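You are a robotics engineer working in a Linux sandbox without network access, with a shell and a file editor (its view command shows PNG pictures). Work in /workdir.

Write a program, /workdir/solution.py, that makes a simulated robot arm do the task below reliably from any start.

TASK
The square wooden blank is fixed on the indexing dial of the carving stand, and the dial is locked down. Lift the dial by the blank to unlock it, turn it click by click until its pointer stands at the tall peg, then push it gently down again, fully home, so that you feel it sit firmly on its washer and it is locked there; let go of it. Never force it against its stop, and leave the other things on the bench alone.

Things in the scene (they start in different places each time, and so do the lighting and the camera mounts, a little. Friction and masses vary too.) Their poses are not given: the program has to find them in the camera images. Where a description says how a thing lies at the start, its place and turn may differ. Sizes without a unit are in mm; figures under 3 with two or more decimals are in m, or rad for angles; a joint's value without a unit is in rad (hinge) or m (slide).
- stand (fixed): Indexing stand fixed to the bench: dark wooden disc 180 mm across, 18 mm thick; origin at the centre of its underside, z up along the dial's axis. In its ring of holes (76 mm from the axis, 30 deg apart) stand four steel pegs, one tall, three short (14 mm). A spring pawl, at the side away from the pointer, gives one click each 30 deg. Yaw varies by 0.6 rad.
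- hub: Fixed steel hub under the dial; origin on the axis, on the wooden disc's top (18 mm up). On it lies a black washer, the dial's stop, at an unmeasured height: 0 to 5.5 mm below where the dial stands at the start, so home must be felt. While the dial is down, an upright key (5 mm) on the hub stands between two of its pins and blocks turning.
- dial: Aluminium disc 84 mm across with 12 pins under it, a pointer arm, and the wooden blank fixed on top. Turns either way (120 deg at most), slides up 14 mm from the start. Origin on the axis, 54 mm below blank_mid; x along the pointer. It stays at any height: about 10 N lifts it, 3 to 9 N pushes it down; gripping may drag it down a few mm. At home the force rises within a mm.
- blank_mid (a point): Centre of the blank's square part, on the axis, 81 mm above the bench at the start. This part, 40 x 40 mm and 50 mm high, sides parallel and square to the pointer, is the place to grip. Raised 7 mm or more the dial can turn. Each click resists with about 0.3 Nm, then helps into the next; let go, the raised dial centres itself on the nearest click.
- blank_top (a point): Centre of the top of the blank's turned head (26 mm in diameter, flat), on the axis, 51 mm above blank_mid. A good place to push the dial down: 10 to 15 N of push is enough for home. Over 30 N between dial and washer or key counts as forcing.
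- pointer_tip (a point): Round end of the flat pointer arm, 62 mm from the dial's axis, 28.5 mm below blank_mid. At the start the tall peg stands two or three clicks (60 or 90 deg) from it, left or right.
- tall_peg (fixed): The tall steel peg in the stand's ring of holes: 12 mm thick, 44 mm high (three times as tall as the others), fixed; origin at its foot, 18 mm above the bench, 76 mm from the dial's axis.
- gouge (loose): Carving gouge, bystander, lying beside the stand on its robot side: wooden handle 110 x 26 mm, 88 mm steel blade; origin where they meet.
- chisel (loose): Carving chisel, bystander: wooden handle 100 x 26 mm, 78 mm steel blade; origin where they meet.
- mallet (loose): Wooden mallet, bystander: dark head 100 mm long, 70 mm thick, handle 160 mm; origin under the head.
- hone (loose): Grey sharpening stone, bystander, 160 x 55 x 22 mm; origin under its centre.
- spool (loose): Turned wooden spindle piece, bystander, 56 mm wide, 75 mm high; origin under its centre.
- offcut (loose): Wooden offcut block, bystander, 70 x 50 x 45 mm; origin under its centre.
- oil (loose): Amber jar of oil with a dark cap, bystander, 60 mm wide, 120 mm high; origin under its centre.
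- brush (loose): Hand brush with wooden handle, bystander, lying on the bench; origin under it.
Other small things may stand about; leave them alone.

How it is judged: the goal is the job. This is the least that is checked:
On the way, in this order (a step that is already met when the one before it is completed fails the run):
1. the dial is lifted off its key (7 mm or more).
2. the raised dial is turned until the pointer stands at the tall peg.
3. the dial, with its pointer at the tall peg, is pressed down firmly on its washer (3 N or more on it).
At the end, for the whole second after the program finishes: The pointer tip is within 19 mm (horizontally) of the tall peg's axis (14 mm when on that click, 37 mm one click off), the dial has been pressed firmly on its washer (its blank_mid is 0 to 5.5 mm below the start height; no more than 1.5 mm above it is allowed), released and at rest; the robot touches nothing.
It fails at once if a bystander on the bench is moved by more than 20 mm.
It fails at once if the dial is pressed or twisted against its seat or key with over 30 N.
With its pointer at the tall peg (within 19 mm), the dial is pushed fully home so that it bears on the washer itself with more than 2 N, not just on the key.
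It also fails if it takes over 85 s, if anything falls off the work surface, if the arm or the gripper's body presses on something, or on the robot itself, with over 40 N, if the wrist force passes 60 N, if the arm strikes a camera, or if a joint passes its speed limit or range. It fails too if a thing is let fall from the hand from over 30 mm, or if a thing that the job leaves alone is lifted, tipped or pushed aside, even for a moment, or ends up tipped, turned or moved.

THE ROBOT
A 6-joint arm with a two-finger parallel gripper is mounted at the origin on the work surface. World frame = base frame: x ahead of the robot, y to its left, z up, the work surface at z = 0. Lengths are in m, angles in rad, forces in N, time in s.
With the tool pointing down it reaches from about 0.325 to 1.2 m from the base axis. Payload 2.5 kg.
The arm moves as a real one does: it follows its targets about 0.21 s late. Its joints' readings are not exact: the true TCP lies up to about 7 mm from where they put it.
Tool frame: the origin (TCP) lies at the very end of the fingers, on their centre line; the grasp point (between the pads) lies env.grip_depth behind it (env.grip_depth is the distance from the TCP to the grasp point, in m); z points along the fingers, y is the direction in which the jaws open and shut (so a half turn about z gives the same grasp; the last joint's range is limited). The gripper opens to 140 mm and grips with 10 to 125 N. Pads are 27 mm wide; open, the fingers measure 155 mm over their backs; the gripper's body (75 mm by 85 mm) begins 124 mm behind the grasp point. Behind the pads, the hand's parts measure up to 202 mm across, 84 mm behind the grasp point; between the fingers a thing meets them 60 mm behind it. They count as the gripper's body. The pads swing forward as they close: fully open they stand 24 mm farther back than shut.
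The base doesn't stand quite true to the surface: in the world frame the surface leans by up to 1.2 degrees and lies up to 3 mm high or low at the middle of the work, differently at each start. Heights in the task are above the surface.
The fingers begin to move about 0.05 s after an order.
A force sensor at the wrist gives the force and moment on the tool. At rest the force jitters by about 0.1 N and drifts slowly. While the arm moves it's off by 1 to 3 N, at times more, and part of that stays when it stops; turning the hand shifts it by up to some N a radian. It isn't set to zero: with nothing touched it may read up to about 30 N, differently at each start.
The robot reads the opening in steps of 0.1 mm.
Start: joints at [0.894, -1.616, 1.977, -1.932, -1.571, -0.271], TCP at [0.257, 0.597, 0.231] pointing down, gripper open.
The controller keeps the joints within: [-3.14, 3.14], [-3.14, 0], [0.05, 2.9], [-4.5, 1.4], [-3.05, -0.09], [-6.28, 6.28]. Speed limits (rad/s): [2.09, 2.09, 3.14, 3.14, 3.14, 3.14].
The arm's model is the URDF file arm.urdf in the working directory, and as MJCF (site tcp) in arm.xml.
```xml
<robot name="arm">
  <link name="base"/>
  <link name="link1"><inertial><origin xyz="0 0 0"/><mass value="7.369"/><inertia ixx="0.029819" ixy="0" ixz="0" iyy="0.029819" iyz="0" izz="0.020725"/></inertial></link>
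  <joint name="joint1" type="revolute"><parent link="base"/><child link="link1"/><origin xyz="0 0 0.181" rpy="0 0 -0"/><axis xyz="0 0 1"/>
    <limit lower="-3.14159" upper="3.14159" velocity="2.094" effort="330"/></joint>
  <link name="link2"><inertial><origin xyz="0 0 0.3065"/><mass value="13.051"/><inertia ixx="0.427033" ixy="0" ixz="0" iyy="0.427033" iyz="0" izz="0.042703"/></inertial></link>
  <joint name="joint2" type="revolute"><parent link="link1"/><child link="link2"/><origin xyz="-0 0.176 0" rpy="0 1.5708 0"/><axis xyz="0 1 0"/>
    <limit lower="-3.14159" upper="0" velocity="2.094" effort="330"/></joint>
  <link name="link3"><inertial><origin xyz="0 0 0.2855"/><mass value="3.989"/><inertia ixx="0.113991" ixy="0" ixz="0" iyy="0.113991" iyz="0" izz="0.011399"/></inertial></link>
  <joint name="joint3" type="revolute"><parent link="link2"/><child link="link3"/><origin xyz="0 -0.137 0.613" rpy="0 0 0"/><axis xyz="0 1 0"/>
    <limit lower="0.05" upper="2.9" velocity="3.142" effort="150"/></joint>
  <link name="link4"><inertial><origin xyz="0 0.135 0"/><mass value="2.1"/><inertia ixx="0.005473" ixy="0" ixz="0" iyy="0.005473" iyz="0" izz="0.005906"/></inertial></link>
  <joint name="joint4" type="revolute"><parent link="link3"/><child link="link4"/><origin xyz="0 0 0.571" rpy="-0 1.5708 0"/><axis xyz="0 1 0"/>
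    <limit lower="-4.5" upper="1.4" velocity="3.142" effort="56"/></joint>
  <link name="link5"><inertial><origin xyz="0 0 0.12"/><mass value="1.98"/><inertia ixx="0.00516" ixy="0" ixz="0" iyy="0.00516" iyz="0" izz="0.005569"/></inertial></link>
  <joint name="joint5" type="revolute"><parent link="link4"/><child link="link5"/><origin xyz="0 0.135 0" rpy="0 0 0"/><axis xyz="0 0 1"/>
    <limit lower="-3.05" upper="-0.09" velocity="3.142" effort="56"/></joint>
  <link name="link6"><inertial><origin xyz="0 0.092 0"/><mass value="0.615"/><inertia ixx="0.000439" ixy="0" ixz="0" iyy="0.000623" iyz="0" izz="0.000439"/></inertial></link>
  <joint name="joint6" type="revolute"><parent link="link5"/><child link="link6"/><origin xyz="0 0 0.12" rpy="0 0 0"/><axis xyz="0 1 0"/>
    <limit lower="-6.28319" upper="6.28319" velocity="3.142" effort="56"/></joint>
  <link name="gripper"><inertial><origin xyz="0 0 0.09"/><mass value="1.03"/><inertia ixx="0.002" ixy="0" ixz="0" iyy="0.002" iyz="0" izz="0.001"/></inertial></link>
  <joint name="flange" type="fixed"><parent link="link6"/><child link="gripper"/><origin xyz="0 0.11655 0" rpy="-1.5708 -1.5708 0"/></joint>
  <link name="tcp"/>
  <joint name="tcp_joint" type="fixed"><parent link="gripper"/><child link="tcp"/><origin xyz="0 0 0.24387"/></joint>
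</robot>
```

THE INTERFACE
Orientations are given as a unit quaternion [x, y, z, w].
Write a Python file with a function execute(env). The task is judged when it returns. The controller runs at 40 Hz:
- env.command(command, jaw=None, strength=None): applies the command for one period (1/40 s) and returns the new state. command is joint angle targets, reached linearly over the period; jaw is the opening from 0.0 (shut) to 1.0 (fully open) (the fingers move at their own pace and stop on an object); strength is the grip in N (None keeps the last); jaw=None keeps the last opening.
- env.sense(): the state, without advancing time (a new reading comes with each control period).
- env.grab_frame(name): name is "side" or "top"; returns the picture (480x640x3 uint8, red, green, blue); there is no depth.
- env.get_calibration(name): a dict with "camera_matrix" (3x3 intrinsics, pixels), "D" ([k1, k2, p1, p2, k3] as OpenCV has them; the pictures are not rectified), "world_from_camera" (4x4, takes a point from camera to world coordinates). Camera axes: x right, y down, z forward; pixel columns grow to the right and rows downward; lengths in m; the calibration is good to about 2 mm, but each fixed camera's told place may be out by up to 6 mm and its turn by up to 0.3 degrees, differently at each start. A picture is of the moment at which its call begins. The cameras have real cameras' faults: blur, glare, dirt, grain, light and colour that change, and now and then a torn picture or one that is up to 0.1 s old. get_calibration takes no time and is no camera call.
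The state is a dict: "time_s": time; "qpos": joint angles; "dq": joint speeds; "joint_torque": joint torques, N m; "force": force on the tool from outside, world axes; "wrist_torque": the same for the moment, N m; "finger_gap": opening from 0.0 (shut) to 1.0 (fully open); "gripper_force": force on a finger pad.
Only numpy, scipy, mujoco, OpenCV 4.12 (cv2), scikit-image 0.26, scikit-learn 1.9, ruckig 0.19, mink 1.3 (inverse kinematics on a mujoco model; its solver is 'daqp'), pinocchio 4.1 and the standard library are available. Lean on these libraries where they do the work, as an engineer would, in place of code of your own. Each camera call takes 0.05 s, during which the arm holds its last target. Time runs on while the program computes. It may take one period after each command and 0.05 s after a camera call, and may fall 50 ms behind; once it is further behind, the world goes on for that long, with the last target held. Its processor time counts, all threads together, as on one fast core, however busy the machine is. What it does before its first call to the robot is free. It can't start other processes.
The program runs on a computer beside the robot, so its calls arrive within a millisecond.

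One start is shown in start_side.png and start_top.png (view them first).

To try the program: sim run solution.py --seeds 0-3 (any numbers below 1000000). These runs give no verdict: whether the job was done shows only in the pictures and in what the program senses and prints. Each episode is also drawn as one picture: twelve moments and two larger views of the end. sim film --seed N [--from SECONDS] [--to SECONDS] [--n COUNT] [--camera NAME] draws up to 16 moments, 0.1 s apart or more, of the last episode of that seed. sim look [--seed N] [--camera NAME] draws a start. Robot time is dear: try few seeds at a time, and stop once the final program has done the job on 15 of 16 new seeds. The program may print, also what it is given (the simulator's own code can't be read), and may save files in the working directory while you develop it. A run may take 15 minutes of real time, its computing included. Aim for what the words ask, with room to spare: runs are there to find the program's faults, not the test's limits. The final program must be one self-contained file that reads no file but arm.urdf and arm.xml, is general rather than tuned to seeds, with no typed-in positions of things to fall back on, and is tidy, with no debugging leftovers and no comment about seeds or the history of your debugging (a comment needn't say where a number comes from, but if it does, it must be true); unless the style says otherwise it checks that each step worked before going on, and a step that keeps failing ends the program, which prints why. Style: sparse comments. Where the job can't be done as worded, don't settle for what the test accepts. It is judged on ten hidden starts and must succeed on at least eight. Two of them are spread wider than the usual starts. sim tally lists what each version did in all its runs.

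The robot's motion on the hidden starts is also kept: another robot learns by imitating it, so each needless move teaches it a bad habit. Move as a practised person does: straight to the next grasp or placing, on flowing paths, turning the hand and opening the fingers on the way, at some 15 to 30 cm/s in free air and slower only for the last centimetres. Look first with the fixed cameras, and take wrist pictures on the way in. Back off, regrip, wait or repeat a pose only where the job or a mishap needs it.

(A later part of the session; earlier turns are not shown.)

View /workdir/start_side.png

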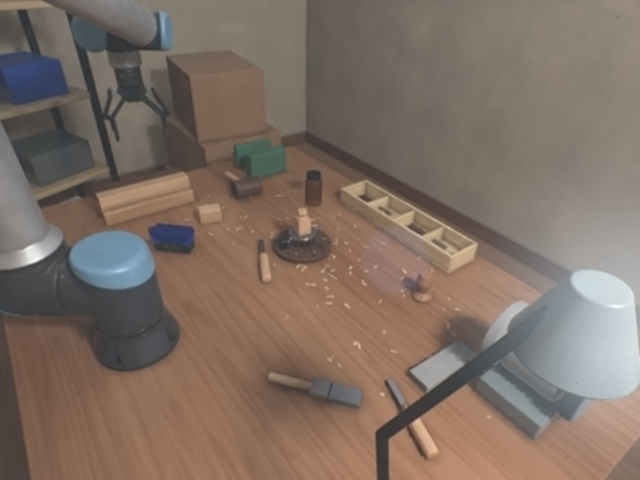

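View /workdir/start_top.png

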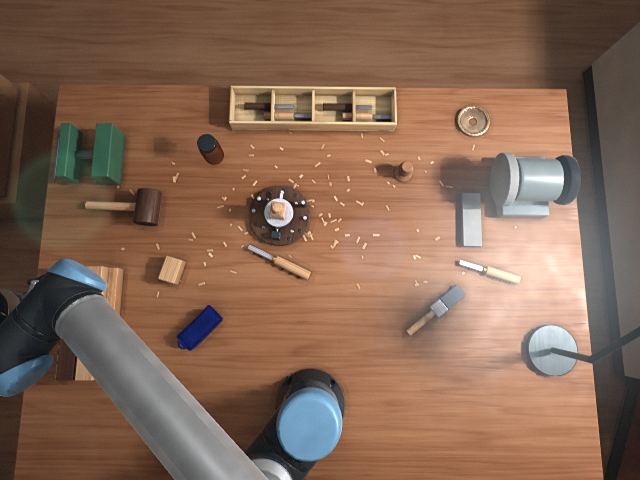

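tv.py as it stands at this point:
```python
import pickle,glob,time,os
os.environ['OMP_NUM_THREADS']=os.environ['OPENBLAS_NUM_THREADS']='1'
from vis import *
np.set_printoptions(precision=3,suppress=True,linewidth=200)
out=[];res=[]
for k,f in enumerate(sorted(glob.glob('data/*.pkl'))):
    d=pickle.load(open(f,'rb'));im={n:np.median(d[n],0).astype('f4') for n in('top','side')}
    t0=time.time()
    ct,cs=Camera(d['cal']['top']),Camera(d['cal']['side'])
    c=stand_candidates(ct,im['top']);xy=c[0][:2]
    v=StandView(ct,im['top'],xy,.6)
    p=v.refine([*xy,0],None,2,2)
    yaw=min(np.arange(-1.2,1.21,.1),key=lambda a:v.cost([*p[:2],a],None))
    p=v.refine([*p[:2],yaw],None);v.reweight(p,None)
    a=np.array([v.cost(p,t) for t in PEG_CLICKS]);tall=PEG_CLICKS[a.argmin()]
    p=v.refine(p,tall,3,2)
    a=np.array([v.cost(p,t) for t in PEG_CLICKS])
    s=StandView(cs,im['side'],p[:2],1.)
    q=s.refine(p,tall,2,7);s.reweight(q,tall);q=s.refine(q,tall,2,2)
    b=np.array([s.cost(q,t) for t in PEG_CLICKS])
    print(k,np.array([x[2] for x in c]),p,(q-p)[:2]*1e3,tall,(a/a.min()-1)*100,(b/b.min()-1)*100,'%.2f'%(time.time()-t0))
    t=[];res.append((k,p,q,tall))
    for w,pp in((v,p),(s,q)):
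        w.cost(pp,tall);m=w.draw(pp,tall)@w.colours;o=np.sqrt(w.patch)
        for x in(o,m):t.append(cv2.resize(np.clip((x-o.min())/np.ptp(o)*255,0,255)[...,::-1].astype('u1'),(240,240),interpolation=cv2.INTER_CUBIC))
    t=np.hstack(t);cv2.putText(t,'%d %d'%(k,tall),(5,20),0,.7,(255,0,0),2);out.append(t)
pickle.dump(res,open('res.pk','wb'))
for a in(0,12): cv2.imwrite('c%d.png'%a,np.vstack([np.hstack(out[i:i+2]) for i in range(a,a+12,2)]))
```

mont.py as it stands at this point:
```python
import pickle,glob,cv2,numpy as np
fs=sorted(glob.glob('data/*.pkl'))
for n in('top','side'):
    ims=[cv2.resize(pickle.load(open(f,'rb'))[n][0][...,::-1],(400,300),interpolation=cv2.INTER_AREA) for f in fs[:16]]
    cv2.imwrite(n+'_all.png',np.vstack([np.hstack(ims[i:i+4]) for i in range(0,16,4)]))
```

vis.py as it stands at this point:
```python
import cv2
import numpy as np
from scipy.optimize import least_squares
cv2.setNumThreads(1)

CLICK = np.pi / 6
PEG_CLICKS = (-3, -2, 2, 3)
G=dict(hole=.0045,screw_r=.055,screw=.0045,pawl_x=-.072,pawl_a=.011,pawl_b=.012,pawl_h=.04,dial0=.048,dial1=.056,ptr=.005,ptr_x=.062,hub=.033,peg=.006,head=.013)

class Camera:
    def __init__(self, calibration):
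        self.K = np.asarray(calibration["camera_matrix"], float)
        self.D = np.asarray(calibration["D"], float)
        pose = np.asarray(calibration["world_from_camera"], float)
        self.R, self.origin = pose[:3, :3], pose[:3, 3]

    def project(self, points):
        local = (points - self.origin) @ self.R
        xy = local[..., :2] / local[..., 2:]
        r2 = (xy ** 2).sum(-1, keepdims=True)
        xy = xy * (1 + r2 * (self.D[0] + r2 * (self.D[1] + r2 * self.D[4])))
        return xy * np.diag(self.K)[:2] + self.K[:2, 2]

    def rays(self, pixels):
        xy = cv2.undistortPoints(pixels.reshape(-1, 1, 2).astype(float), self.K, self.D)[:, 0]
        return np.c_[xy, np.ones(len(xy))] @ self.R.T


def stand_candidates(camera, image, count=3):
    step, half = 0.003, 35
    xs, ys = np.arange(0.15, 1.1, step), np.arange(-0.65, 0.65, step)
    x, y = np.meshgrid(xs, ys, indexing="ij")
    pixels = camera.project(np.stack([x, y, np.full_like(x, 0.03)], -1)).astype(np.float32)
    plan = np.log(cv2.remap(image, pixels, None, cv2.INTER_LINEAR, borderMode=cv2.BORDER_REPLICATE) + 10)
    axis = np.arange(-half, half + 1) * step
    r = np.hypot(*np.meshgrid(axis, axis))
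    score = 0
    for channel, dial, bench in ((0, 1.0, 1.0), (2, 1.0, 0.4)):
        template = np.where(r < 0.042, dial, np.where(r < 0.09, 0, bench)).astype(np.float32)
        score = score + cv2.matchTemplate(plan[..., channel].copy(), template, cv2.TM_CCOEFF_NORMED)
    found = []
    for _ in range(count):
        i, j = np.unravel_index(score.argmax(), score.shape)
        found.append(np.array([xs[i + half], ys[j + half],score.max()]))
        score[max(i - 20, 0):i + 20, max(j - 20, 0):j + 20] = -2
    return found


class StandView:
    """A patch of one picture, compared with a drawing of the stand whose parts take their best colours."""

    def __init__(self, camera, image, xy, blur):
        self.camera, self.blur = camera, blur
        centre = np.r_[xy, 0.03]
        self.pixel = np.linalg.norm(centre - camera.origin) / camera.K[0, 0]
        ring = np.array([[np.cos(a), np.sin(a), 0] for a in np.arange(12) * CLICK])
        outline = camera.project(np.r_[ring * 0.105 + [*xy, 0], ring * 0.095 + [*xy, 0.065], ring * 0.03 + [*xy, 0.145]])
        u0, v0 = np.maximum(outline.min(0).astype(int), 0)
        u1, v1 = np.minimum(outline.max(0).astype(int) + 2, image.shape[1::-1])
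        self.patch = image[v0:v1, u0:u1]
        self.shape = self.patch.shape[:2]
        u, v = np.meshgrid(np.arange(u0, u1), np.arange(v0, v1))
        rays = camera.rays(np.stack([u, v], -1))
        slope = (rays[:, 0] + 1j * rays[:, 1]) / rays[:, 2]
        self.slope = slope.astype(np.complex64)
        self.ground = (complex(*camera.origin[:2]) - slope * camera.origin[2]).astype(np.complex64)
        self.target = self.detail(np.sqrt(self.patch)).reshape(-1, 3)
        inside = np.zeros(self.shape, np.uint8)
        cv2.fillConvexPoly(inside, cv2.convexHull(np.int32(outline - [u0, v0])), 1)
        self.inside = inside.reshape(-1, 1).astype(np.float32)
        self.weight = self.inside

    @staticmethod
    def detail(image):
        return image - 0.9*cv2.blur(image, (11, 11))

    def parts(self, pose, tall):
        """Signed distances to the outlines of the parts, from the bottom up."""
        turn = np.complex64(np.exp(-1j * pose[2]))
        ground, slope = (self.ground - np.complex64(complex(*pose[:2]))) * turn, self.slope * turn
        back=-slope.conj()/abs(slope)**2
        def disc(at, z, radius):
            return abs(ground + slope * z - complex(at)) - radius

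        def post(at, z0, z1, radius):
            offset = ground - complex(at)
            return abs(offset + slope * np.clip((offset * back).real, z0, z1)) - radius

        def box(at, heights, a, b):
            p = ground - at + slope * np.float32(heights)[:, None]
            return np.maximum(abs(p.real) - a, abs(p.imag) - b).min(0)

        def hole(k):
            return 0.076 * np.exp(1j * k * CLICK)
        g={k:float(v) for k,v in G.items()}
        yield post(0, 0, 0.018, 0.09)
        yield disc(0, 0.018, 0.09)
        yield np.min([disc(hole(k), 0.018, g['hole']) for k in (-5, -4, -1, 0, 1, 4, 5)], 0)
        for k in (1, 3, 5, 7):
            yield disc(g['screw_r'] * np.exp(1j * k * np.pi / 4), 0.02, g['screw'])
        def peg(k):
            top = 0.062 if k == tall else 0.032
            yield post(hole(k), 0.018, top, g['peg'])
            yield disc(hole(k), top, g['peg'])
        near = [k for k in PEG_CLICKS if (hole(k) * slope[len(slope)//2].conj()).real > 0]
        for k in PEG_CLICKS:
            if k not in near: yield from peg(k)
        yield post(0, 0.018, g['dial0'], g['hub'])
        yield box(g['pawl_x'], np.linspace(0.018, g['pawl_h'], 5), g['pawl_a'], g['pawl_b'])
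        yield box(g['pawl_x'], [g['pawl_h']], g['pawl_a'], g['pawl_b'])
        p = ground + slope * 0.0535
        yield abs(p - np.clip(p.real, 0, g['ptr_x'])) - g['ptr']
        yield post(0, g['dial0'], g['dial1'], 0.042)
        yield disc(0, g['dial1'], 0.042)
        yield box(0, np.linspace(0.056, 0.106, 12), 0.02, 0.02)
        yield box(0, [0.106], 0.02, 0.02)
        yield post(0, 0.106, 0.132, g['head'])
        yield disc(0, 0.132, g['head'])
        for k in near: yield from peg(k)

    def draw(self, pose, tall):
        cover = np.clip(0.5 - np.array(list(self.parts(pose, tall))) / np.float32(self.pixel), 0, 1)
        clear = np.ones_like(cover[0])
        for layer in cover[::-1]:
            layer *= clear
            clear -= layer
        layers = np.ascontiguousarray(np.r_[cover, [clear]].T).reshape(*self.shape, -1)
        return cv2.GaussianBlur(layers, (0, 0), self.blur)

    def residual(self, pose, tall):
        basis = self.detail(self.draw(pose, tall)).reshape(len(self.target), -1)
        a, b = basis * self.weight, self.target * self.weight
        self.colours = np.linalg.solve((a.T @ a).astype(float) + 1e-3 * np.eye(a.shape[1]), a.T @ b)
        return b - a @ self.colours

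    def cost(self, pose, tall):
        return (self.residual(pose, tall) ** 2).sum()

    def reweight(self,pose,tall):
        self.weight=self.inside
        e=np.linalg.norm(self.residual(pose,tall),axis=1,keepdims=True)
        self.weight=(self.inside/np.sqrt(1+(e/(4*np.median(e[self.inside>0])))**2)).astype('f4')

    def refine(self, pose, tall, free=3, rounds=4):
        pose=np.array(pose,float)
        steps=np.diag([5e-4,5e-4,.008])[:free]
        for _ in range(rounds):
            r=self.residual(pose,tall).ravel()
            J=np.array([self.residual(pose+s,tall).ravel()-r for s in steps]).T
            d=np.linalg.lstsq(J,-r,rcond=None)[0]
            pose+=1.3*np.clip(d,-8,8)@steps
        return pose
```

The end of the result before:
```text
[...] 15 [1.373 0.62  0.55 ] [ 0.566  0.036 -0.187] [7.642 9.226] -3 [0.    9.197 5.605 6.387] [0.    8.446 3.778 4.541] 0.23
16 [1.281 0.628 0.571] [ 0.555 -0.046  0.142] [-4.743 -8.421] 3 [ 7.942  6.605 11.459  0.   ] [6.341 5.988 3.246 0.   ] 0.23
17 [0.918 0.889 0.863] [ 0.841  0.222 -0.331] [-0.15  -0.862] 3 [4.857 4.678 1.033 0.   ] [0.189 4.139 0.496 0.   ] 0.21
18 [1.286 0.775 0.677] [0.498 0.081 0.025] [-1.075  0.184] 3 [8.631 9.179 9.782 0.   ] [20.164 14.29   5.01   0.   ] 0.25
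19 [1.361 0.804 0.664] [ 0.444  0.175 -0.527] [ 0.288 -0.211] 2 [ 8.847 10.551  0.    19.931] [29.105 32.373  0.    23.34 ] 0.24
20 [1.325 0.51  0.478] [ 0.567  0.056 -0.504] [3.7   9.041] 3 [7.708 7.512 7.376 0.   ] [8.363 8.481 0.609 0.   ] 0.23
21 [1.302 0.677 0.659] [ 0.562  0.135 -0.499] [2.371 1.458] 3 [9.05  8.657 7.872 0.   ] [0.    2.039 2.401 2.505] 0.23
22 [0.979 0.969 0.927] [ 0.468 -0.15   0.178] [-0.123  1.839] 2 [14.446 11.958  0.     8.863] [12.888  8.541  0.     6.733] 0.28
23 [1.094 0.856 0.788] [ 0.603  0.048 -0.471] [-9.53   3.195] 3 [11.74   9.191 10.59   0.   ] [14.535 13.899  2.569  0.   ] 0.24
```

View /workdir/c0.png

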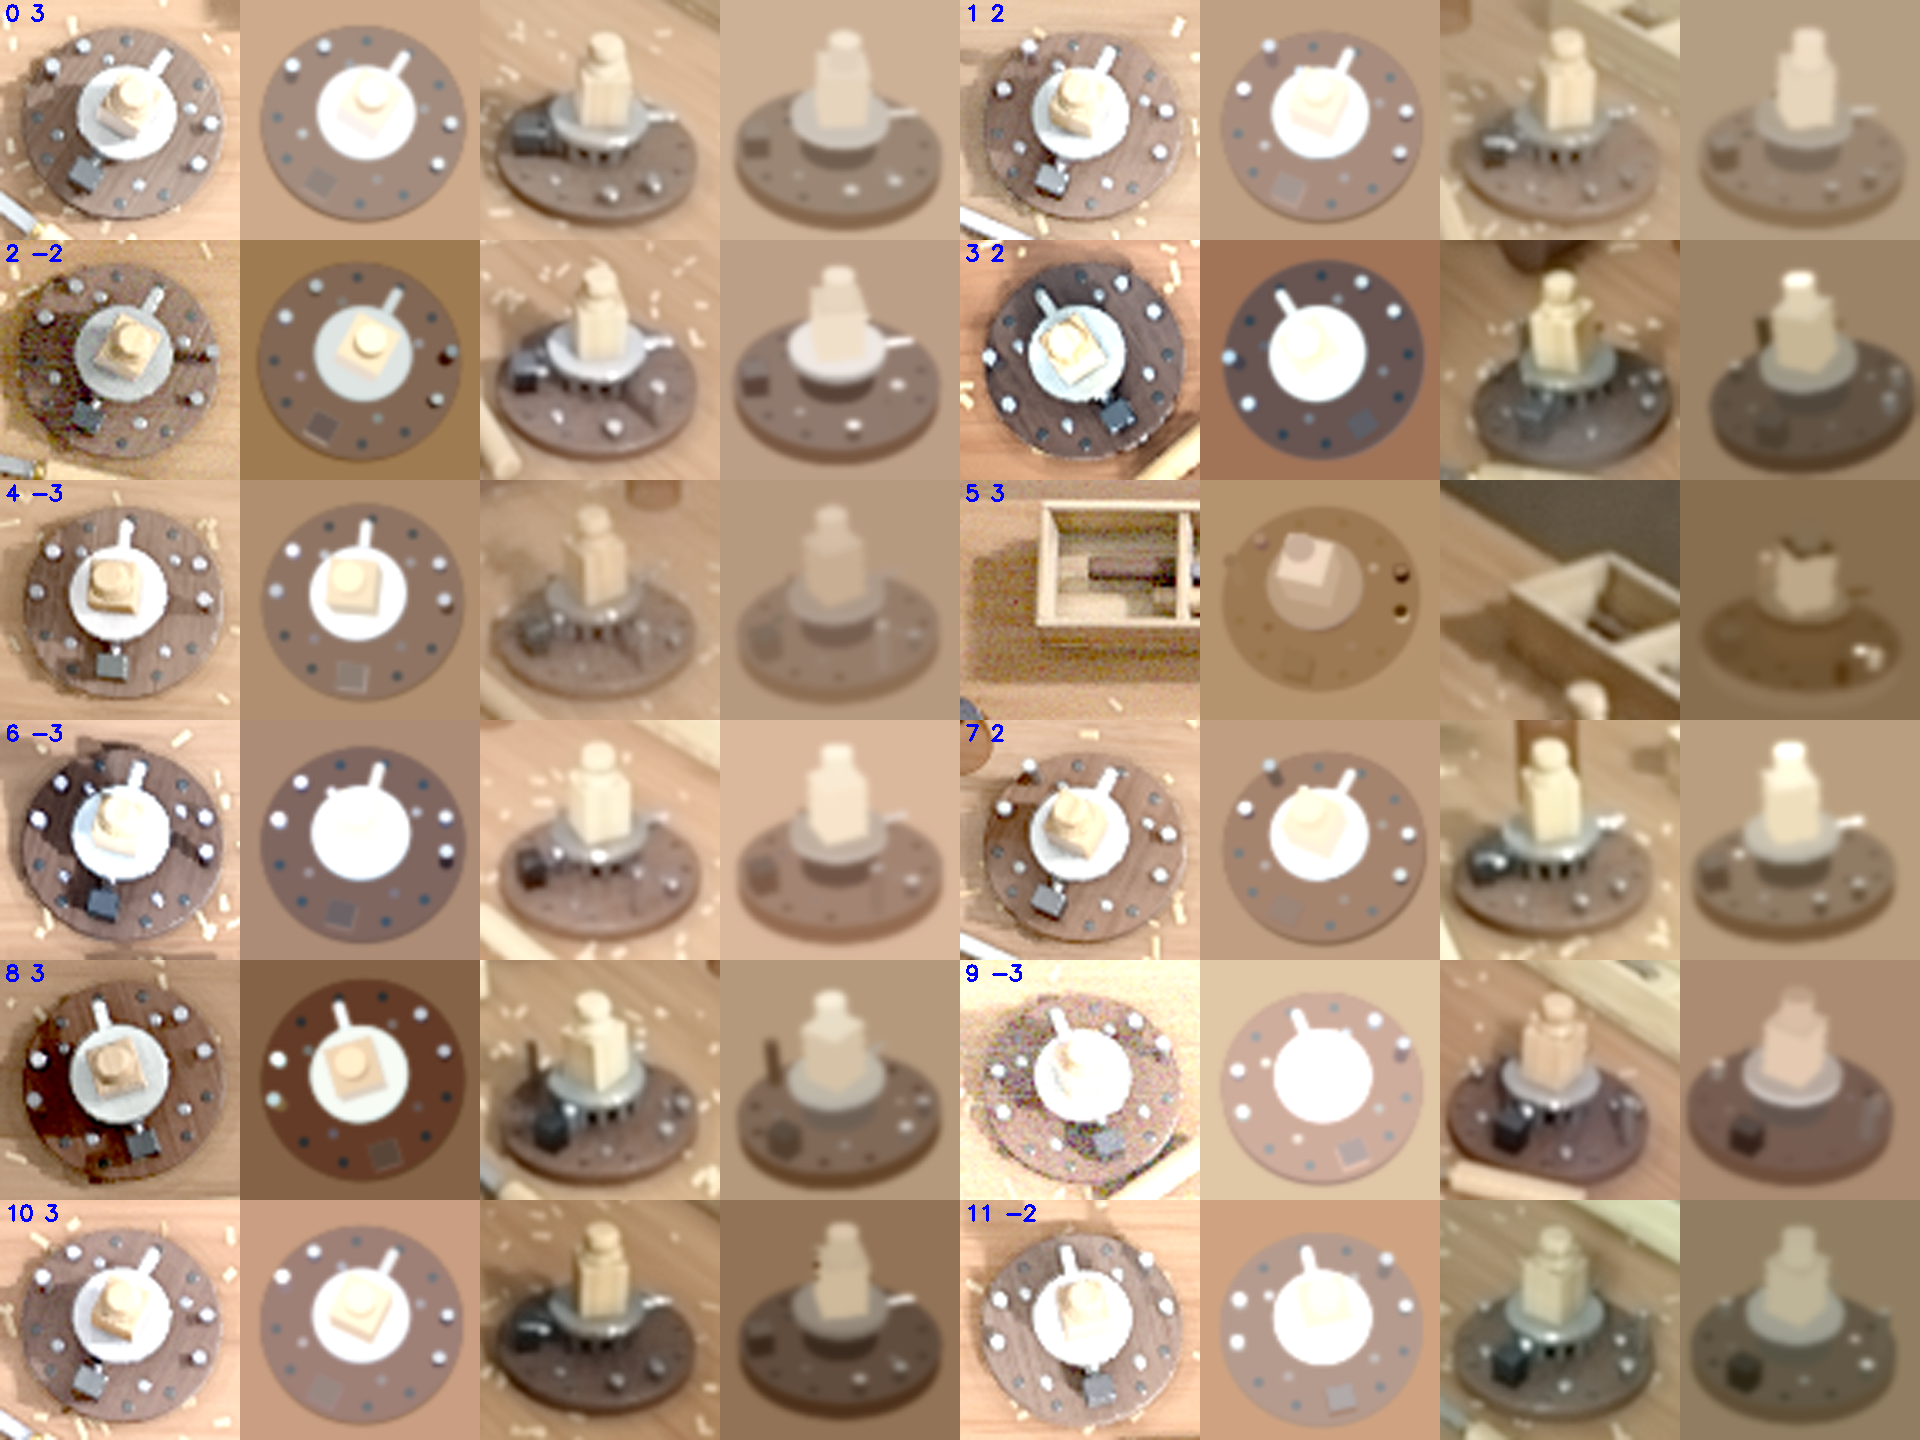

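```bash
cd /workdir; sed -i "s/G=dict(/G=dict(sa=np.pi\/4,/; s/for k in (1, 3, 5, 7):/for k in range(4):/; s/np.exp(1j \* k \* np.pi \/ 4)/np.exp(1j*(g['sa']+k*np.pi\/2))/" vis.py
cat > fitg.py <<'E'
import pickle,glob,time,os
os.environ['OMP_NUM_THREADS']=os.environ['OPENBLAS_NUM_THREADS']='1'
from vis import *
fs=sorted(glob.glob('data/*.pkl'));V=[]
for k,p,q,t in pickle.load(open('res.pk','rb')):
    if k in(5,17,9,12,20):continue
    d=pickle.load(open(fs[k],'rb'))
    for n,pp,b in(('top',p,.6),('side',q,1.)):
        v=StandView(Camera(d['cal'][n]),np.median(d[n],0).astype('f4'),p[:2],b);V.append([v,pp,t,n,v.cost(pp,t)])
def cost(w=None): return sum(v.cost(p,t)/c for v,p,t,n,c in V if w in(None,n))
G.update(screw_r=.06,pawl_h=.05)
for it in range(4):
    for key in G:
        s=(.04 if key=='sa' else .002)/(1+it);b=cost()
        for sg in(1,-1):
            while True:
                G[key]+=sg*s;c=cost()
                if c<b:b=c
                else:G[key]-=sg*s;break
    for x in V:x[1]=x[0].refine(x[1],x[2],3 if x[3]=='top' else 2,2)
    print(cost(),{k:round(v,4) for k,v in G.items()})
for b in(.3,.45,.6,.8,1,1.2,1.4):
    for x in V:x[0].blur=b
    print(b,cost('top'),cost('side'))
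E
python fitg.py
```

```text
31.759271527736168 {'sa': 0.7854, 'hole': 0.0045, 'screw_r': 0.06, 'screw': 0.0045, 'pawl_x': -0.064, 'pawl_a': 0.011, 'pawl_b': 0.014, 'pawl_h': 0.042, 'dial0': 0.052, 'dial1': 0.056, 'ptr': 0.005, 'ptr_x': 0.062, 'hub': 0.037, 'peg': 0.006, 'head': 0.013}
31.49527761548304 {'sa': 0.7854, 'hole': 0.0055, 'screw_r': 0.06, 'screw': 0.0045, 'pawl_x': -0.063, 'pawl_a': 0.011, 'pawl_b': 0.013, 'pawl_h': 0.041, 'dial0': 0.052, 'dial1': 0.056, 'ptr': 0.005, 'ptr_x': 0.062, 'hub': 0.038, 'peg': 0.006, 'head': 0.013}
31.41687830246996 {'sa': 0.7854, 'hole': 0.0048, 'screw_r': 0.06, 'screw': 0.0045, 'pawl_x': -0.0623, 'pawl_a': 0.0117, 'pawl_b': 0.013, 'pawl_h': 0.041, 'dial0': 0.052, 'dial1': 0.0567, 'ptr': 0.0057, 'ptr_x': 0.062, 'hub': 0.038, 'peg': 0.006, 'head': 0.013}
31.393390521564854 {'sa': 0.7854, 'hole': 0.0053, 'screw_r': 0.06, 'screw': 0.0045, 'pawl_x': -0.0623, 'pawl_a': 0.0117, 'pawl_b': 0.013, 'pawl_h': 0.041, 'dial0': 0.052, 'dial1': 0.0567, 'ptr': 0.0052, 'ptr_x': 0.0625, 'hub': 0.038, 'peg': 0.0065, 'head': 0.013}
0.3 15.058383022025088 20.717848406191663
0.45 14.843421426297553 19.427363368085388
0.6 15.147114304306566 17.86388608883846
0.8 16.213640959805197 16.759822962605554
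1 17.61488926622289 16.2462762172583
1.2 19.26776524329394 16.144244169973653
1.4 21.116539362752725 16.3950617165651
```

```bash
cd /workdir; cat > head.py <<'E'
"""Lift the carving stand's dial, index it to the tall peg and seat it again."""
import cv2
import mink
import mujoco
import numpy as np
from ruckig import InputParameter, Ruckig, Trajectory
from scipy.spatial.transform import Rotation

DT = 1 / 40
CLICK = np.pi / 6
PEG_CLICKS = (-3, -2, 2, 3)
BLANK_MID = 0.081
BLANK_WIDTH = 0.040
JAW_SPAN = 0.140


class Failure(Exception):
    pass


class Camera:
    def __init__(self, calibration):
        self.K = np.asarray(calibration["camera_matrix"], float)
        self.D = np.asarray(calibration["D"], float)
        pose = np.asarray(calibration["world_from_camera"], float)
        self.R, self.origin = pose[:3, :3], pose[:3, 3]

    def project(self, points):
        local = (points - self.origin) @ self.R
        xy = local[..., :2] / local[..., 2:]
        r2 = (xy ** 2).sum(-1, keepdims=True)
        xy = xy * (1 + r2 * (self.D[0] + r2 * (self.D[1] + r2 * self.D[4])))
        return xy * np.diag(self.K)[:2] + self.K[:2, 2]

    def rays(self, pixels):
        xy = cv2.undistortPoints(pixels.reshape(-1, 1, 2).astype(float), self.K, self.D)[:, 0]
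        return np.c_[xy, np.ones(len(xy))] @ self.R.T


def stand_candidates(camera, image, count=5):
    """Places on the bench that look like a bright disc inside a dark ring."""
    step, half = 0.003, 35
    xs, ys = np.arange(0.15, 1.1, step), np.arange(-0.65, 0.65, step)
    x, y = np.meshgrid(xs, ys, indexing="ij")
    pixels = camera.project(np.stack([x, y, np.full_like(x, 0.035)], -1)).astype(np.float32)
    plan = np.log(cv2.remap(image, pixels, None, cv2.INTER_LINEAR, borderMode=cv2.BORDER_REPLICATE) + 10)
    axis = np.arange(-half, half + 1) * step
    r = np.hypot(*np.meshgrid(axis, axis))
    score = 0
    for channel, bench in ((0, 1.0), (2, 0.4)):
        template = np.where(r < 0.042, 1, np.where(r < 0.09, 0, bench)).astype(np.float32)
        score = score + cv2.matchTemplate(plan[..., channel].copy(), template, cv2.TM_CCOEFF_NORMED)
    for _ in range(count):
        i, j = np.unravel_index(score.argmax(), score.shape)
        yield np.array([xs[i + half], ys[j + half]])
        score[max(i - 20, 0):i + 20, max(j - 20, 0):j + 20] = -2


class StandView:
    """A patch of a picture, compared with a drawing of the stand in which each part takes its best colour.

    A pose is (x, y, pointer yaw); `tall` is the tall peg's place in clicks from the pointer.
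    Points in a horizontal plane are complex numbers.
    """

    def __init__(self, camera, image, xy, blur):
        self.blur = blur
        self.pixel = np.float32(np.linalg.norm([*xy, 0.03] - camera.origin) / camera.K[0, 0])
        ring = np.array([[np.cos(a), np.sin(a), 0] for a in np.arange(12) * CLICK])
        hull = np.vstack([ring * r + [*xy, z] for r, z in ((0.105, 0), (0.095, 0.065), (0.03, 0.145))])
        outline = camera.project(hull)
        size = np.array(image.shape[1::-1])
        u0, v0 = np.clip(outline.min(0).astype(int), 0, size - 16)
        u1, v1 = np.clip(outline.max(0).astype(int) + 2, 16, size)
        self.shape = (v1 - v0, u1 - u0)
        rays = camera.rays(np.stack(np.meshgrid(np.arange(u0, u1), np.arange(v0, v1)), -1))
        self.slope = ((rays[:, 0] + 1j * rays[:, 1]) / rays[:, 2]).astype(np.complex64)
        self.ground = complex(*camera.origin[:2]) - self.slope * float(camera.origin[2])
        self.target = self.detail(np.sqrt(image[v0:v1, u0:u1]))
        inside = np.zeros(self.shape, np.float32)
        cv2.fillConvexPoly(inside, cv2.convexHull(np.int32(outline - [u0, v0])), 1)
        self.weight = self.inside = inside.reshape(-1, 1)

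    @staticmethod
    def detail(image):
        """Damps broad shadows and glare."""
        return (image - 0.9 * cv2.blur(image, (11, 11))).reshape(-1, image.shape[2])

    def parts(self, pose, tall):
        """Signed distance from each pixel's ray to each part, hindmost part first."""
        turn = complex(np.exp(-1j * pose[2]))
        ground, slope = (self.ground - complex(*pose[:2])) * turn, self.slope * turn
        inverse = -slope.conj() / (abs(slope) ** 2 + 1e-9)

        def spot(radius, clicks):
            return complex(radius * np.exp(1j * clicks * CLICK))

        def disc(at, z, radius):
            return abs(ground + slope * z - at) - radius

        def post(at, z0, z1, radius):
            return disc(at, np.clip(((ground - at) * inverse).real, z0, z1), radius)

        def box(at, heights, half_x, half_y):
            p = ground - at + slope * np.float32(heights)[:, None]
            return np.maximum(abs(p.real) - half_x, abs(p.imag) - half_y).min(0)

        def pegs(in_front):
            for k in PEG_CLICKS:
                at, top = spot(0.076, k), 0.062 if k == tall else 0.032
                if ((at * slope.mean().conj()).real > 0) == in_front:
                    yield post(at, 0.018, top, 0.006)
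                    yield disc(at, top, 0.006)

        yield post(0, 0, 0.018, 0.09)
        yield disc(0, 0.018, 0.09)
        yield np.min([disc(spot(0.076, k), 0.018, 0.005) for k in (-5, -4, -1, 0, 1, 4, 5)], 0)
        for k in (-4.5, -1.5, 1.5, 4.5):  # screws
            yield disc(spot(0.06, k), 0.02, 0.0045)
        yield from pegs(False)
        yield post(0, 0.018, 0.052, 0.038)  # hub and pins
        yield box(-0.0625, np.linspace(0.018, 0.041, 5), 0.0115, 0.013)  # pawl
        yield box(-0.0625, [0.041], 0.0115, 0.013)
        pointer = ground + slope * 0.0535
        yield abs(pointer - np.clip(pointer.real, 0, 0.062)) - 0.005
        yield post(0, 0.052, 0.056, 0.042)  # dial
        yield disc(0, 0.056, 0.042)
        yield box(0, np.linspace(0.056, 0.106, 12), 0.02, 0.02)  # blank
        yield box(0, [0.106], 0.02, 0.02)
        yield post(0, 0.106, 0.132, 0.013)
        yield disc(0, 0.132, 0.013)
        yield from pegs(True)

    def residual(self, pose, tall):
        cover = np.clip(0.5 - np.array(list(self.parts(pose, tall))) / self.pixel, 0, 1)
        clear = np.ones_like(cover[0])
        for layer in cover[::-1]:
            layer *= clear
            clear -= layer
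        layers = np.ascontiguousarray(np.vstack([cover, clear]).T).reshape(*self.shape, -1)
        basis = self.detail(cv2.GaussianBlur(layers, (0, 0), self.blur)) * self.weight
        target = self.target * self.weight
        colours = np.linalg.solve(basis.T @ basis + 1e-3 * np.eye(basis.shape[1]), basis.T @ target)
        return target - basis @ colours

    def cost(self, pose, tall=None):
        return (self.residual(pose, tall) ** 2).sum()

    def explained(self, pose, tall=None):
        mean = (self.target * self.weight ** 2).sum(0) / (self.weight ** 2).sum()
        return 1 - self.cost(pose, tall) / (((self.target - mean) * self.weight) ** 2).sum()

    def discount_outliers(self, pose, tall):
        self.weight = self.inside
        error = np.linalg.norm(self.residual(pose, tall), axis=1, keepdims=True)
        scale = 4 * np.median(error[self.inside > 0]) + 1e-6
        self.weight = np.float32(self.inside / np.sqrt(1 + (error / scale) ** 2))

    def refine(self, pose, tall=None, rounds=3, with_yaw=True):
        pose = np.array(pose, float)
        steps = np.diag([5e-4, 5e-4, 0.008])[:3 if with_yaw else 2]
        for _ in range(rounds):
            r = self.residual(pose, tall).ravel()
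            jacobian = np.array([self.residual(pose + s, tall).ravel() - r for s in steps]).T
            pose += np.clip(np.linalg.lstsq(jacobian, -r, rcond=None)[0], -10, 10) @ steps
        return pose

    def peg_evidence(self, pose):
        costs = np.array([self.cost(pose, k) for k in PEG_CLICKS])
        return np.log(costs / costs.min())


def triangulate(cameras, sightings):
    """The point nearest to the lines of sight, held towards the blank's nominal height."""
    normal = np.diag([0, 0, 2.0])
    rhs = normal @ [0, 0, BLANK_MID]
    for camera, xy in zip(cameras, sightings):
        point = np.array([*xy, BLANK_MID])
        ray = (point - camera.origin) / np.linalg.norm(point - camera.origin)
        across = np.eye(3) - np.outer(ray, ray)
        normal, rhs = normal + across, rhs + across @ point
    return np.linalg.solve(normal, rhs)


def read_stand(top, side, top_image, side_image):
    """Returns blank_mid, the pointer's yaw and the clicks to the tall peg, or None if in doubt."""
    fits = []
    for xy in stand_candidates(top, top_image):
        view = StandView(top, top_image, xy, 0.5)
        pose = view.refine([*xy, 0], rounds=2, with_yaw=False)
        fits.append((view.explained(pose), pose[:2]))
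    xy = max(fits, key=lambda fit: fit[0])[1]

    view = StandView(top, top_image, xy, 0.5)
    yaw = min(np.arange(-np.pi, np.pi, 0.1), key=lambda a: view.cost([*xy, a]))
    pose = view.refine([*xy, yaw])
    view.discount_outliers(pose, None)
    tall = PEG_CLICKS[view.peg_evidence(pose).argmin()]
    view.discount_outliers(pose, tall)
    pose = view.refine(pose, tall)
    evidence = view.peg_evidence(pose)

    side_view = StandView(side, side_image, pose[:2], 1.1)
    offsets = np.arange(-2, 3) * 0.008
    side_pose = min((pose + [dx, dy, 0] for dx in offsets for dy in offsets), key=side_view.cost)
    side_view.discount_outliers(side_pose, tall)
    side_pose = side_view.refine(side_pose, tall, rounds=5, with_yaw=False)
    cameras, sightings = [top], [pose[:2]]
    if side_view.explained(side_pose, tall) > 0.4:
        cameras.append(side)
        sightings.append(side_pose[:2])
        evidence += 0.3 * side_view.peg_evidence(side_pose)

    best, second = np.sort(evidence)[:2]
    DBG(np.array([f[0] for f in fits]), view.explained(pose, tall), side_view.explained(side_pose, tall), evidence, (side_pose-pose)[:2]*1e3)
    if view.explained(pose, tall) < 0.5 or second - best < 0.015:
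        return None
    return triangulate(cameras, sightings), pose[2], PEG_CLICKS[evidence.argmin()]


def find_stand(env):
    names = ("top", "side")
    cameras = [Camera(env.get_calibration(name)) for name in names]
    frames = {name: [] for name in names}
    for _ in range(4):
        for name in ("top", "side", "top", "side", "top", "side", "top"):
            frames[name].append(env.grab_frame(name))
        stand = read_stand(*cameras, *(np.float32(np.median(frames[name], axis=0)) for name in names))
        if stand is not None:
            return stand
    raise Failure("the stand and its tall peg could not be made out in the pictures")

E
cat > tv.py <<'E'
import pickle,glob,time,os,sys
os.environ['OMP_NUM_THREADS']=os.environ['OPENBLAS_NUM_THREADS']='1'
import head
from head import *
np.set_printoptions(precision=3,suppress=True,linewidth=200)
head.DBG=lambda *a:print(*[np.round(x,3) for x in a],end=' ')
for k,f in enumerate(sorted(glob.glob('data/*.pkl'))):
    d=pickle.load(open(f,'rb'));t0=time.time();im={n:np.median(d[n],0).astype('f4') for n in('top','side')}
    print(k,end=' ');r=read_stand(Camera(d['cal']['top']),Camera(d['cal']['side']),im['top'],im['side']);print(r and (r[0],round(float(r[1]),3),r[2]),'%.2f'%(time.time()-t0))
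E
python tv.py
```

```text
0 [0.381 0.09  0.114 0.102 0.099] 0.719 0.652 [0.118 0.094 0.022 0.   ] [-8.692 -5.688] (array([ 0.556, -0.151,  0.08 ]), -0.599, 3) 0.54
1 [0.263 0.11  0.125 0.1   0.066] 0.771 0.643 [0.157 0.166 0.    0.132] [-2.457 -1.522] (array([0.65 , 0.049, 0.081]), -0.388, 2) 0.52
2 [0.341 0.066 0.063 0.093 0.068] 0.657 0.68 [0.153 0.    0.113 0.094] [-2.559  2.7  ] (array([ 0.458, -0.143,  0.081]), -0.498, -2) 0.54
3 [0.472 0.085 0.122 0.047 0.065] 0.85 0.65 [0.36  0.34  0.    0.389] [  4.613 -18.706] (array([0.444, 0.193, 0.079]), 0.538, 2) 0.53
4 [0.604 0.114 0.055 0.063 0.051] 0.799 0.573 [0.    0.223 0.215 0.189] [0.513 1.444] (array([0.487, 0.16 , 0.081]), -0.006, -3) 0.46
5 [0.124 0.359 0.094 0.086 0.149] 0.709 0.581 [0.173 0.    0.155 0.161] [8.129 6.741] (array([ 0.654, -0.023,  0.082]), -0.147, -2) 0.49
6 [0.322 0.028 0.171 0.079 0.049] 0.742 0.71 [0.017 0.011 0.062 0.073] [0.342 3.372] None 0.50
7 [0.328 0.193 0.085 0.125 0.063] 0.803 0.669 [0.189 0.198 0.01  0.223] [ 0.283 10.128] (array([0.606, 0.179, 0.082]), -0.328, 2) 0.50
8 [0.371 0.066 0.108 0.111 0.087] 0.832 0.609 [0.22  0.222 0.225 0.   ] [-4.793 -8.031] (array([0.435, 0.131, 0.08 ]), 0.339, 3) 0.49
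9 [0.236 0.088 0.088 0.095 0.145] 0.578 0.601 [0.    0.063 0.077 0.083] [-16.281  -0.842] (array([ 0.633, -0.046,  0.08 ]), 0.333, -3) 0.49
10 [0.399 0.061 0.098 0.116 0.118] 0.795 0.693 [0.329 0.331 0.314 0.   ] [0.595 7.891] (array([ 0.559, -0.01 ,  0.082]), -0.429, 3) 0.49
11 [0.264 0.035 0.076 0.182 0.109] 0.706 0.699 [0.143 0.    0.114 0.117] [-6.732  6.039] (array([ 0.595, -0.025,  0.081]), 0.233, -2) 0.51
12 [0.156 0.139 0.095 0.087 0.08 ] 0.505 0.704 [0.074 0.058 0.    0.055] [8.384 1.109] (array([ 0.594, -0.008,  0.082]), -0.598, 2) 0.47
13 [0.388 0.084 0.179 0.095 0.117] 0.751 0.649 [0.015 0.001 0.082 0.076] [-9.422 -2.222] None 0.53
14 [0.26  0.044 0.097 0.059 0.113] 0.694 0.68 [0.    0.161 0.156 0.129] [-1.647 -5.075] (array([ 0.492, -0.259,  0.08 ]), 0.548, -3) 0.53
15 [0.339 0.077 0.093 0.128 0.051] 0.722 0.752 [0.    0.245 0.19  0.204] [7.333 8.511] (array([0.568, 0.037, 0.082]), -0.191, -3) 0.50
16 [0.393 0.08  0.061 0.109 0.075] 0.806 0.743 [0.29  0.277 0.307 0.   ] [-6.788 -8.776] (array([ 0.554, -0.047,  0.08 ]), 0.142, 3) 0.48
17 [0.128 0.45  0.124 0.085 0.069] 0.708 0.622 [0.185 0.    0.171 0.171] [ 2.99  -8.464] (array([ 0.473, -0.205,  0.08 ]), -0.059, -2) 0.57
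18 [0.624 0.125 0.072 0.073 0.1  ] 0.813 0.725 [0.279 0.259 0.243 0.   ] [-1.069  0.055] (array([0.498, 0.081, 0.081]), 0.03, 3) 0.46
19 [0.506 0.135 0.096 0.111 0.119] 0.859 0.778 [0.408 0.424 0.    0.485] [-0.393 -0.545] (array([0.444, 0.175, 0.081]), -0.526, 2) 0.51
20 [0.345 0.05  0.068 0.054 0.103] 0.748 0.727 [0.246 0.237 0.224 0.   ] [2.767 8.868] (array([0.566, 0.058, 0.082]), -0.501, 3) 0.51
21 [0.49  0.076 0.078 0.088 0.058] 0.832 0.632 [0.295 0.289 0.278 0.   ] [-14.223 -15.663] (array([0.559, 0.133, 0.078]), -0.499, 3) 0.50
22 [0.355 0.085 0.123 0.102 0.113] 0.804 0.65 [0.308 0.274 0.    0.248] [-0.38  1.56] (array([ 0.468, -0.15 ,  0.081]), 0.179, 2) 0.52
23 [0.395 0.207 0.171 0.076 0.098] 0.836 0.736 [0.371 0.345 0.334 0.   ] [-8.432  2.198] (array([0.599, 0.05 , 0.081]), -0.467, 3) 0.51
```

```bash
cd /workdir; cat > dbg.py <<'E'
import pickle,glob
from head import *
np.set_printoptions(precision=4,suppress=True,linewidth=200)
fs=sorted(glob.glob('data/*.pkl'));R=pickle.load(open('res.pk','rb'))
for k in(6,13,12,9):
    d=pickle.load(open(fs[k],'rb'));im=np.median(d['top'],0).astype('f4');top=Camera(d['cal']['top'])
    xy=next(stand_candidates(top,im));v=StandView(top,im,xy,.5);print(k,R[k][1],xy);p=[*xy,0]
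    for i in range(5):p=v.refine(p,rounds=1,with_yaw=False);print(p,v.explained(p))
    A=np.arange(-np.pi,np.pi,.1);e=np.array([v.explained([*p[:2],a]) for a in A]);o=np.argsort(-e)[:6];print(A[o],e[o])
    p[2]=A[o[0]]
    for i in range(8):p=v.refine(p,rounds=1);print(p,v.explained(p))
k=21;d=pickle.load(open(fs[k],'rb'));im=np.median(d['side'],0).astype('f4');c=Camera(d['cal']['side']);p=R[k][1]
v=StandView(c,im,p[:2],1.1);o=np.arange(-6,7)*.004
print(np.array([[v.explained(p+[a,b,0]) for a in o] for b in o]).round(2))
E
python dbg.py
```

```text
6 [ 0.5868  0.0368 -0.2646] [0.591 0.037]
[0.5901 0.0375 0.    ] 0.3076789309475283
[0.5895 0.0376 0.    ] 0.3215064813853086
[0.5889 0.0375 0.    ] 0.3357195407798361
[0.5882 0.0373 0.    ] 0.35336228197106734
[0.5876 0.0371 0.    ] 0.3669505630545753
[-0.2416  2.8584  2.3584  0.2584 -0.3416  2.9584] [0.6162 0.4896 0.4763 0.4578 0.4516 0.4384]
[ 0.5876  0.0367 -0.2493] 0.63850394672502
[ 0.5873  0.0367 -0.2539] 0.6495324673883687
[ 0.587   0.0367 -0.2568] 0.6547576032265259
[ 0.587   0.0366 -0.2578] 0.6563276644125347
[ 0.5869  0.0367 -0.2587] 0.6572870055086284
[ 0.5869  0.0367 -0.2593] 0.6581392667868272
[ 0.5868  0.0367 -0.2603] 0.6589509744677688
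[ 0.5868  0.0367 -0.2612] 0.6596063030039653
13 [ 0.5904  0.0995 -0.2833] [0.594 0.1  ]
[0.5931 0.1004 0.    ] 0.3663887101008546
[0.5924 0.1003 0.    ] 0.3880446876168555
[0.5915 0.1001 0.    ] 0.41733311951172014
[0.5909 0.0997 0.    ] 0.43475262776611534
[0.5904 0.0995 0.    ] 0.44031712645343735
[-0.2416  2.8584 -0.3416 -1.8416  1.2584 -0.8416] [0.6375 0.5785 0.5599 0.5164 0.5116 0.4861]
[ 0.5907  0.0994 -0.2534] 0.6682218268665527
[ 0.5908  0.0994 -0.2627] 0.6841016765296638
[ 0.5908  0.0994 -0.2677] 0.6913657679007095
[ 0.5907  0.0994 -0.272 ] 0.6980682513899912
[ 0.5905  0.0995 -0.2765] 0.7043433513269008
[ 0.5904  0.0995 -0.2793] 0.7070482112780279
[ 0.5904  0.0994 -0.2807] 0.7078845872115117
[ 0.5904  0.0994 -0.2814] 0.7081326915769924
12 [ 0.5885 -0.0078 -0.5726] [ 0.594 -0.005]
[ 0.5937 -0.0055  0.    ] 0.14785927603113957
[ 0.5934 -0.0057  0.    ] 0.15639578031826018
[ 0.5931 -0.006   0.    ] 0.16640904684923374
[ 0.5926 -0.0063  0.    ] 0.17958165584159502
[ 0.5921 -0.0065  0.    ] 0.19518954866569138
[-0.6416 -0.5416  2.5584  1.0584  2.0584 -2.1416] [0.2946 0.2828 0.2517 0.2304 0.2302 0.23  ]
[ 0.5915 -0.0064 -0.6238] 0.3399740930261598
[ 0.5911 -0.0065 -0.6108] 0.3686169601291276
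[ 0.5908 -0.0067 -0.603 ] 0.3849086273171838
[ 0.5905 -0.007  -0.5952] 0.4053812117851905
[ 0.5902 -0.0073 -0.5868] 0.4236019925969079
[ 0.5899 -0.0075 -0.5822] 0.4354477667189188
[ 0.5896 -0.0078 -0.5757] 0.44973802319470246
[ 0.5892 -0.008  -0.5702] 0.4658604570573268
9 [ 0.6393 -0.0483  0.3327] [ 0.642 -0.047]
[ 0.6417 -0.0475  0.    ] 0.22457899347410026
[ 0.6412 -0.0478  0.    ] 0.2363031158896448
[ 0.6405 -0.0479  0.    ] 0.25042513758069296
[ 0.6401 -0.048   0.    ] 0.25670887630568984
[ 0.6397 -0.0482  0.    ] 0.2618533219943904
[ 0.3584  0.2584 -2.8416 -1.2416  1.8584  2.9584] [0.4313 0.3491 0.3459 0.3237 0.3229 0.3211]
[ 0.6395 -0.0484  0.3448] 0.45658282690203167
[ 0.6393 -0.0484  0.3382] 0.4644286999858426
[ 0.6391 -0.0485  0.3352] 0.4676372262473454
[ 0.639  -0.0485  0.3341] 0.46886133257404206
[ 0.639  -0.0485  0.3333] 0.46955065820494224
[ 0.6389 -0.0485  0.3327] 0.4699337714748787
[ 0.6389 -0.0485  0.3324] 0.47014204960324024
[ 0.6389 -0.0485  0.3323] 0.4702546980558395
[[0.35 0.39 0.42 0.38 0.29 0.19 0.1  0.06 0.04 0.04 0.04 0.05 0.06]
 [0.31 0.42 0.52 0.49 0.34 0.18 0.09 0.03 0.03 0.03 0.04 0.05 0.06]
 [0.27 0.4  0.53 0.53 0.37 0.18 0.07 0.03 0.03 0.04 0.04 0.04 0.06]
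 [0.21 0.32 0.44 0.46 0.34 0.18 0.08 0.05 0.04 0.05 0.05 0.05 0.05]
 [0.15 0.21 0.29 0.32 0.26 0.17 0.11 0.09 0.08 0.07 0.06 0.06 0.06]
 [0.1  0.13 0.16 0.18 0.17 0.15 0.15 0.13 0.11 0.09 0.08 0.08 0.08]
 [0.08 0.09 0.09 0.09 0.1  0.12 0.14 0.15 0.12 0.09 0.09 0.09 0.1 ]
 [0.06 0.07 0.06 0.05 0.06 0.08 0.12 0.13 0.12 0.1  0.08 0.09 0.09]
 [0.05 0.05 0.05 0.04 0.03 0.04 0.07 0.1  0.1  0.09 0.09 0.09 0.09]
 [0.04 0.04 0.04 0.04 0.04 0.04 0.06 0.08 0.09 0.09 0.09 0.09 0.09]
 [0.04 0.04 0.04 0.05 0.06 0.06 0.08 0.1  0.1  0.1  0.09 0.1  0.09]
 [0.04 0.04 0.05 0.06 0.07 0.08 0.09 0.11 0.12 0.11 0.1  0.09 0.08]
 [0.04 0.04 0.06 0.07 0.08 0.09 0.1  0.11 0.12 0.11 0.1  0.09 0.08]]
```

```bash
cd /workdir; python - <<'E'
s=open('head.py').read()
a=s.index('    def refine(');b=s.index('    def peg_evidence')
s=s[:a]+'''    def refine(self, pose, tall=None, step=0.002, with_yaw=True, trials=45):
        axes = np.diag([step, step, step / 0.07])[:3 if with_yaw else 2]
        simplex = np.vstack([np.zeros(len(axes)), -np.eye(len(axes))])
        options = {"initial_simplex": simplex, "maxfev": trials, "xatol": 0.04, "fatol": np.inf}
        fit = minimize(lambda x: self.cost(pose + x @ axes, tall), simplex[0], method="Nelder-Mead", options=options)
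        return pose + fit.x @ axes

'''+s[b:]
s=s.replace('from scipy.spatial','from scipy.optimize import minimize\nfrom scipy.spatial')
s=s.replace('np.full_like(x, 0.035)','np.full_like(x, 0.045)')
s=s.replace('view.refine([*xy, 0], rounds=2, with_yaw=False)','view.refine([*xy, 0], step=0.003, with_yaw=False, trials=14)')
s=s.replace('''    yaw = min(np.arange(-np.pi, np.pi, 0.1), key=lambda a: view.cost([*xy, a]))
    pose = view.refine([*xy, yaw])
    view.discount_outliers(pose, None)
''','''    yaw = min(np.arange(-np.pi / 2, np.pi / 2, 0.06), key=lambda a: view.cost([*xy, a]))
    pose = view.refine([*xy, yaw])
''')
s=s.replace('pose = view.refine(pose, tall)','pose = view.refine(pose, tall, step=0.0006, trials=35)')
s=s.replace('np.arange(-2, 3) * 0.008','np.arange(-3, 4) * 0.008')
s=s.replace('''    side_view.discount_outliers(side_pose, tall)
    side_pose = side_view.refine(side_pose, tall, rounds=5, with_yaw=False)
''','''    side_pose = side_view.refine(side_pose, tall, step=0.004, with_yaw=False, trials=30)
    side_view.discount_outliers(side_pose, tall)
''')
open('head.py','w').write(s)
E
python tv.py
```

```text
0 [0.421 0.094 0.117 0.134 0.107] 0.758 0.67 [0.3   0.277 0.256 0.   ] [-8.269 -4.999] (array([ 0.556, -0.151,  0.08 ]), -0.586, 3) 0.75
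1 [0.36  0.143 0.257 0.11  0.058] 0.782 0.668 [0.22  0.226 0.    0.23 ] [-1.845 -1.92 ] (array([0.649, 0.049, 0.081]), -0.386, 2) 0.72
2 [0.367 0.098 0.095 0.133 0.151] 0.655 0.731 [0.174 0.    0.124 0.107] [-2.961  2.918] (array([ 0.458, -0.143,  0.081]), -0.498, -2) 0.74
3 [0.479 0.177 0.138 0.093 0.037] 0.85 0.704 [0.388 0.364 0.    0.407] [  3.165 -20.267] (array([0.443, 0.193, 0.079]), 0.536, 2) 0.65
4 [0.68  0.135 0.074 0.087 0.097] 0.798 0.577 [0.    0.217 0.217 0.188] [0.005 1.693] (array([0.487, 0.16 , 0.081]), -0.005, -3) 0.66
5 [0.121 0.377 0.103 0.094 0.162] 0.716 0.595 [0.184 0.    0.162 0.167] [8.244 5.95 ] (array([ 0.654, -0.023,  0.082]), -0.149, -2) 0.76
6 [0.379 0.079 0.101 0.194 0.059] 0.779 0.76 [0.    0.268 0.265 0.265] [1.471 3.801] (array([0.586, 0.038, 0.082]), -0.266, -3) 0.70
7 [0.408 0.09  0.297 0.111 0.11 ] 0.801 0.681 [0.191 0.204 0.008 0.223] [ 0.471 10.445] (array([0.606, 0.178, 0.082]), -0.329, 2) 0.64
8 [0.437 0.086 0.111 0.112 0.11 ] 0.831 0.649 [0.245 0.244 0.249 0.   ] [-4.132 -8.124] (array([0.436, 0.131, 0.08 ]), 0.338, 3) 0.70
9 [0.274 0.098 0.118 0.114 0.149] 0.574 0.58 [0.    0.067 0.079 0.081] [-20.459  -6.499] (array([ 0.632, -0.048,  0.079]), 0.331, -3) 0.73
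10 [0.41  0.082 0.076 0.184 0.125] 0.798 0.696 [0.343 0.349 0.332 0.   ] [1.387 7.458] (array([ 0.559, -0.01 ,  0.082]), -0.43, 3) 0.76
11 [0.337 0.161 0.163 0.097 0.088] 0.711 0.731 [0.182 0.    0.128 0.136] [-5.827  5.676] (array([ 0.595, -0.025,  0.081]), 0.232, -2) 0.72
12 [0.277 0.192 0.081 0.075 0.137] 0.63 0.711 [0.227 0.204 0.183 0.001] [10.272  2.65 ] (array([ 0.592, -0.009,  0.082]), -0.565, 3) 0.64
13 [0.432 0.095 0.195 0.108 0.082] 0.796 0.699 [0.289 0.    0.281 0.27 ] [-9.395 -4.007] (array([0.587, 0.1  , 0.08 ]), -0.285, -2) 0.63
14 [0.399 0.097 0.125 0.079 0.106] 0.734 0.734 [0.    0.268 0.224 0.208] [-0.881 -4.719] (array([ 0.491, -0.259,  0.08 ]), 0.542, -3) 0.67
15 [0.393 0.077 0.097 0.082 0.112] 0.73 0.754 [0.    0.248 0.203 0.213] [7.581 9.219] (array([0.567, 0.037, 0.082]), -0.185, -3) 0.64
16 [0.448 0.191 0.061 0.174 0.079] 0.802 0.755 [0.288 0.28  0.308 0.   ] [-5.898 -8.906] (array([ 0.554, -0.048,  0.08 ]), 0.142, 3) 0.65
17 [0.123 0.453 0.135 0.216 0.094] 0.71 0.659 [0.203 0.    0.18  0.181] [ 4.316 -8.911] (array([ 0.473, -0.206,  0.08 ]), -0.063, -2) 0.74
18 [0.655 0.122 0.087 0.108 0.067] 0.812 0.734 [0.285 0.264 0.248 0.   ] [-1.354 -0.115] (array([0.498, 0.081, 0.081]), 0.03, 3) 0.64
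19 [0.514 0.216 0.153 0.134 0.098] 0.86 0.784 [0.409 0.424 0.    0.484] [-0.788 -2.01 ] (array([0.444, 0.175, 0.081]), -0.527, 2) 0.69
20 [0.358 0.065 0.07  0.058 0.141] 0.749 0.746 [0.265 0.264 0.238 0.   ] [3.568 8.998] (array([0.566, 0.057, 0.082]), -0.5, 3) 0.72
21 [0.492 0.089 0.236 0.1   0.058] 0.832 0.645 [0.301 0.293 0.282 0.   ] [-13.656 -16.822] (array([0.56 , 0.133, 0.078]), -0.499, 3) 0.68
22 [0.411 0.139 0.152 0.141 0.126] 0.807 0.662 [0.334 0.299 0.    0.273] [-0.334  1.783] (array([ 0.467, -0.15 ,  0.081]), 0.178, 2) 0.74
23 [0.451 0.331 0.196 0.101 0.138] 0.84 0.769 [0.418 0.386 0.37  0.   ] [-9.106  3.209] (array([0.598, 0.05 , 0.081]), -0.468, 3) 0.77
```

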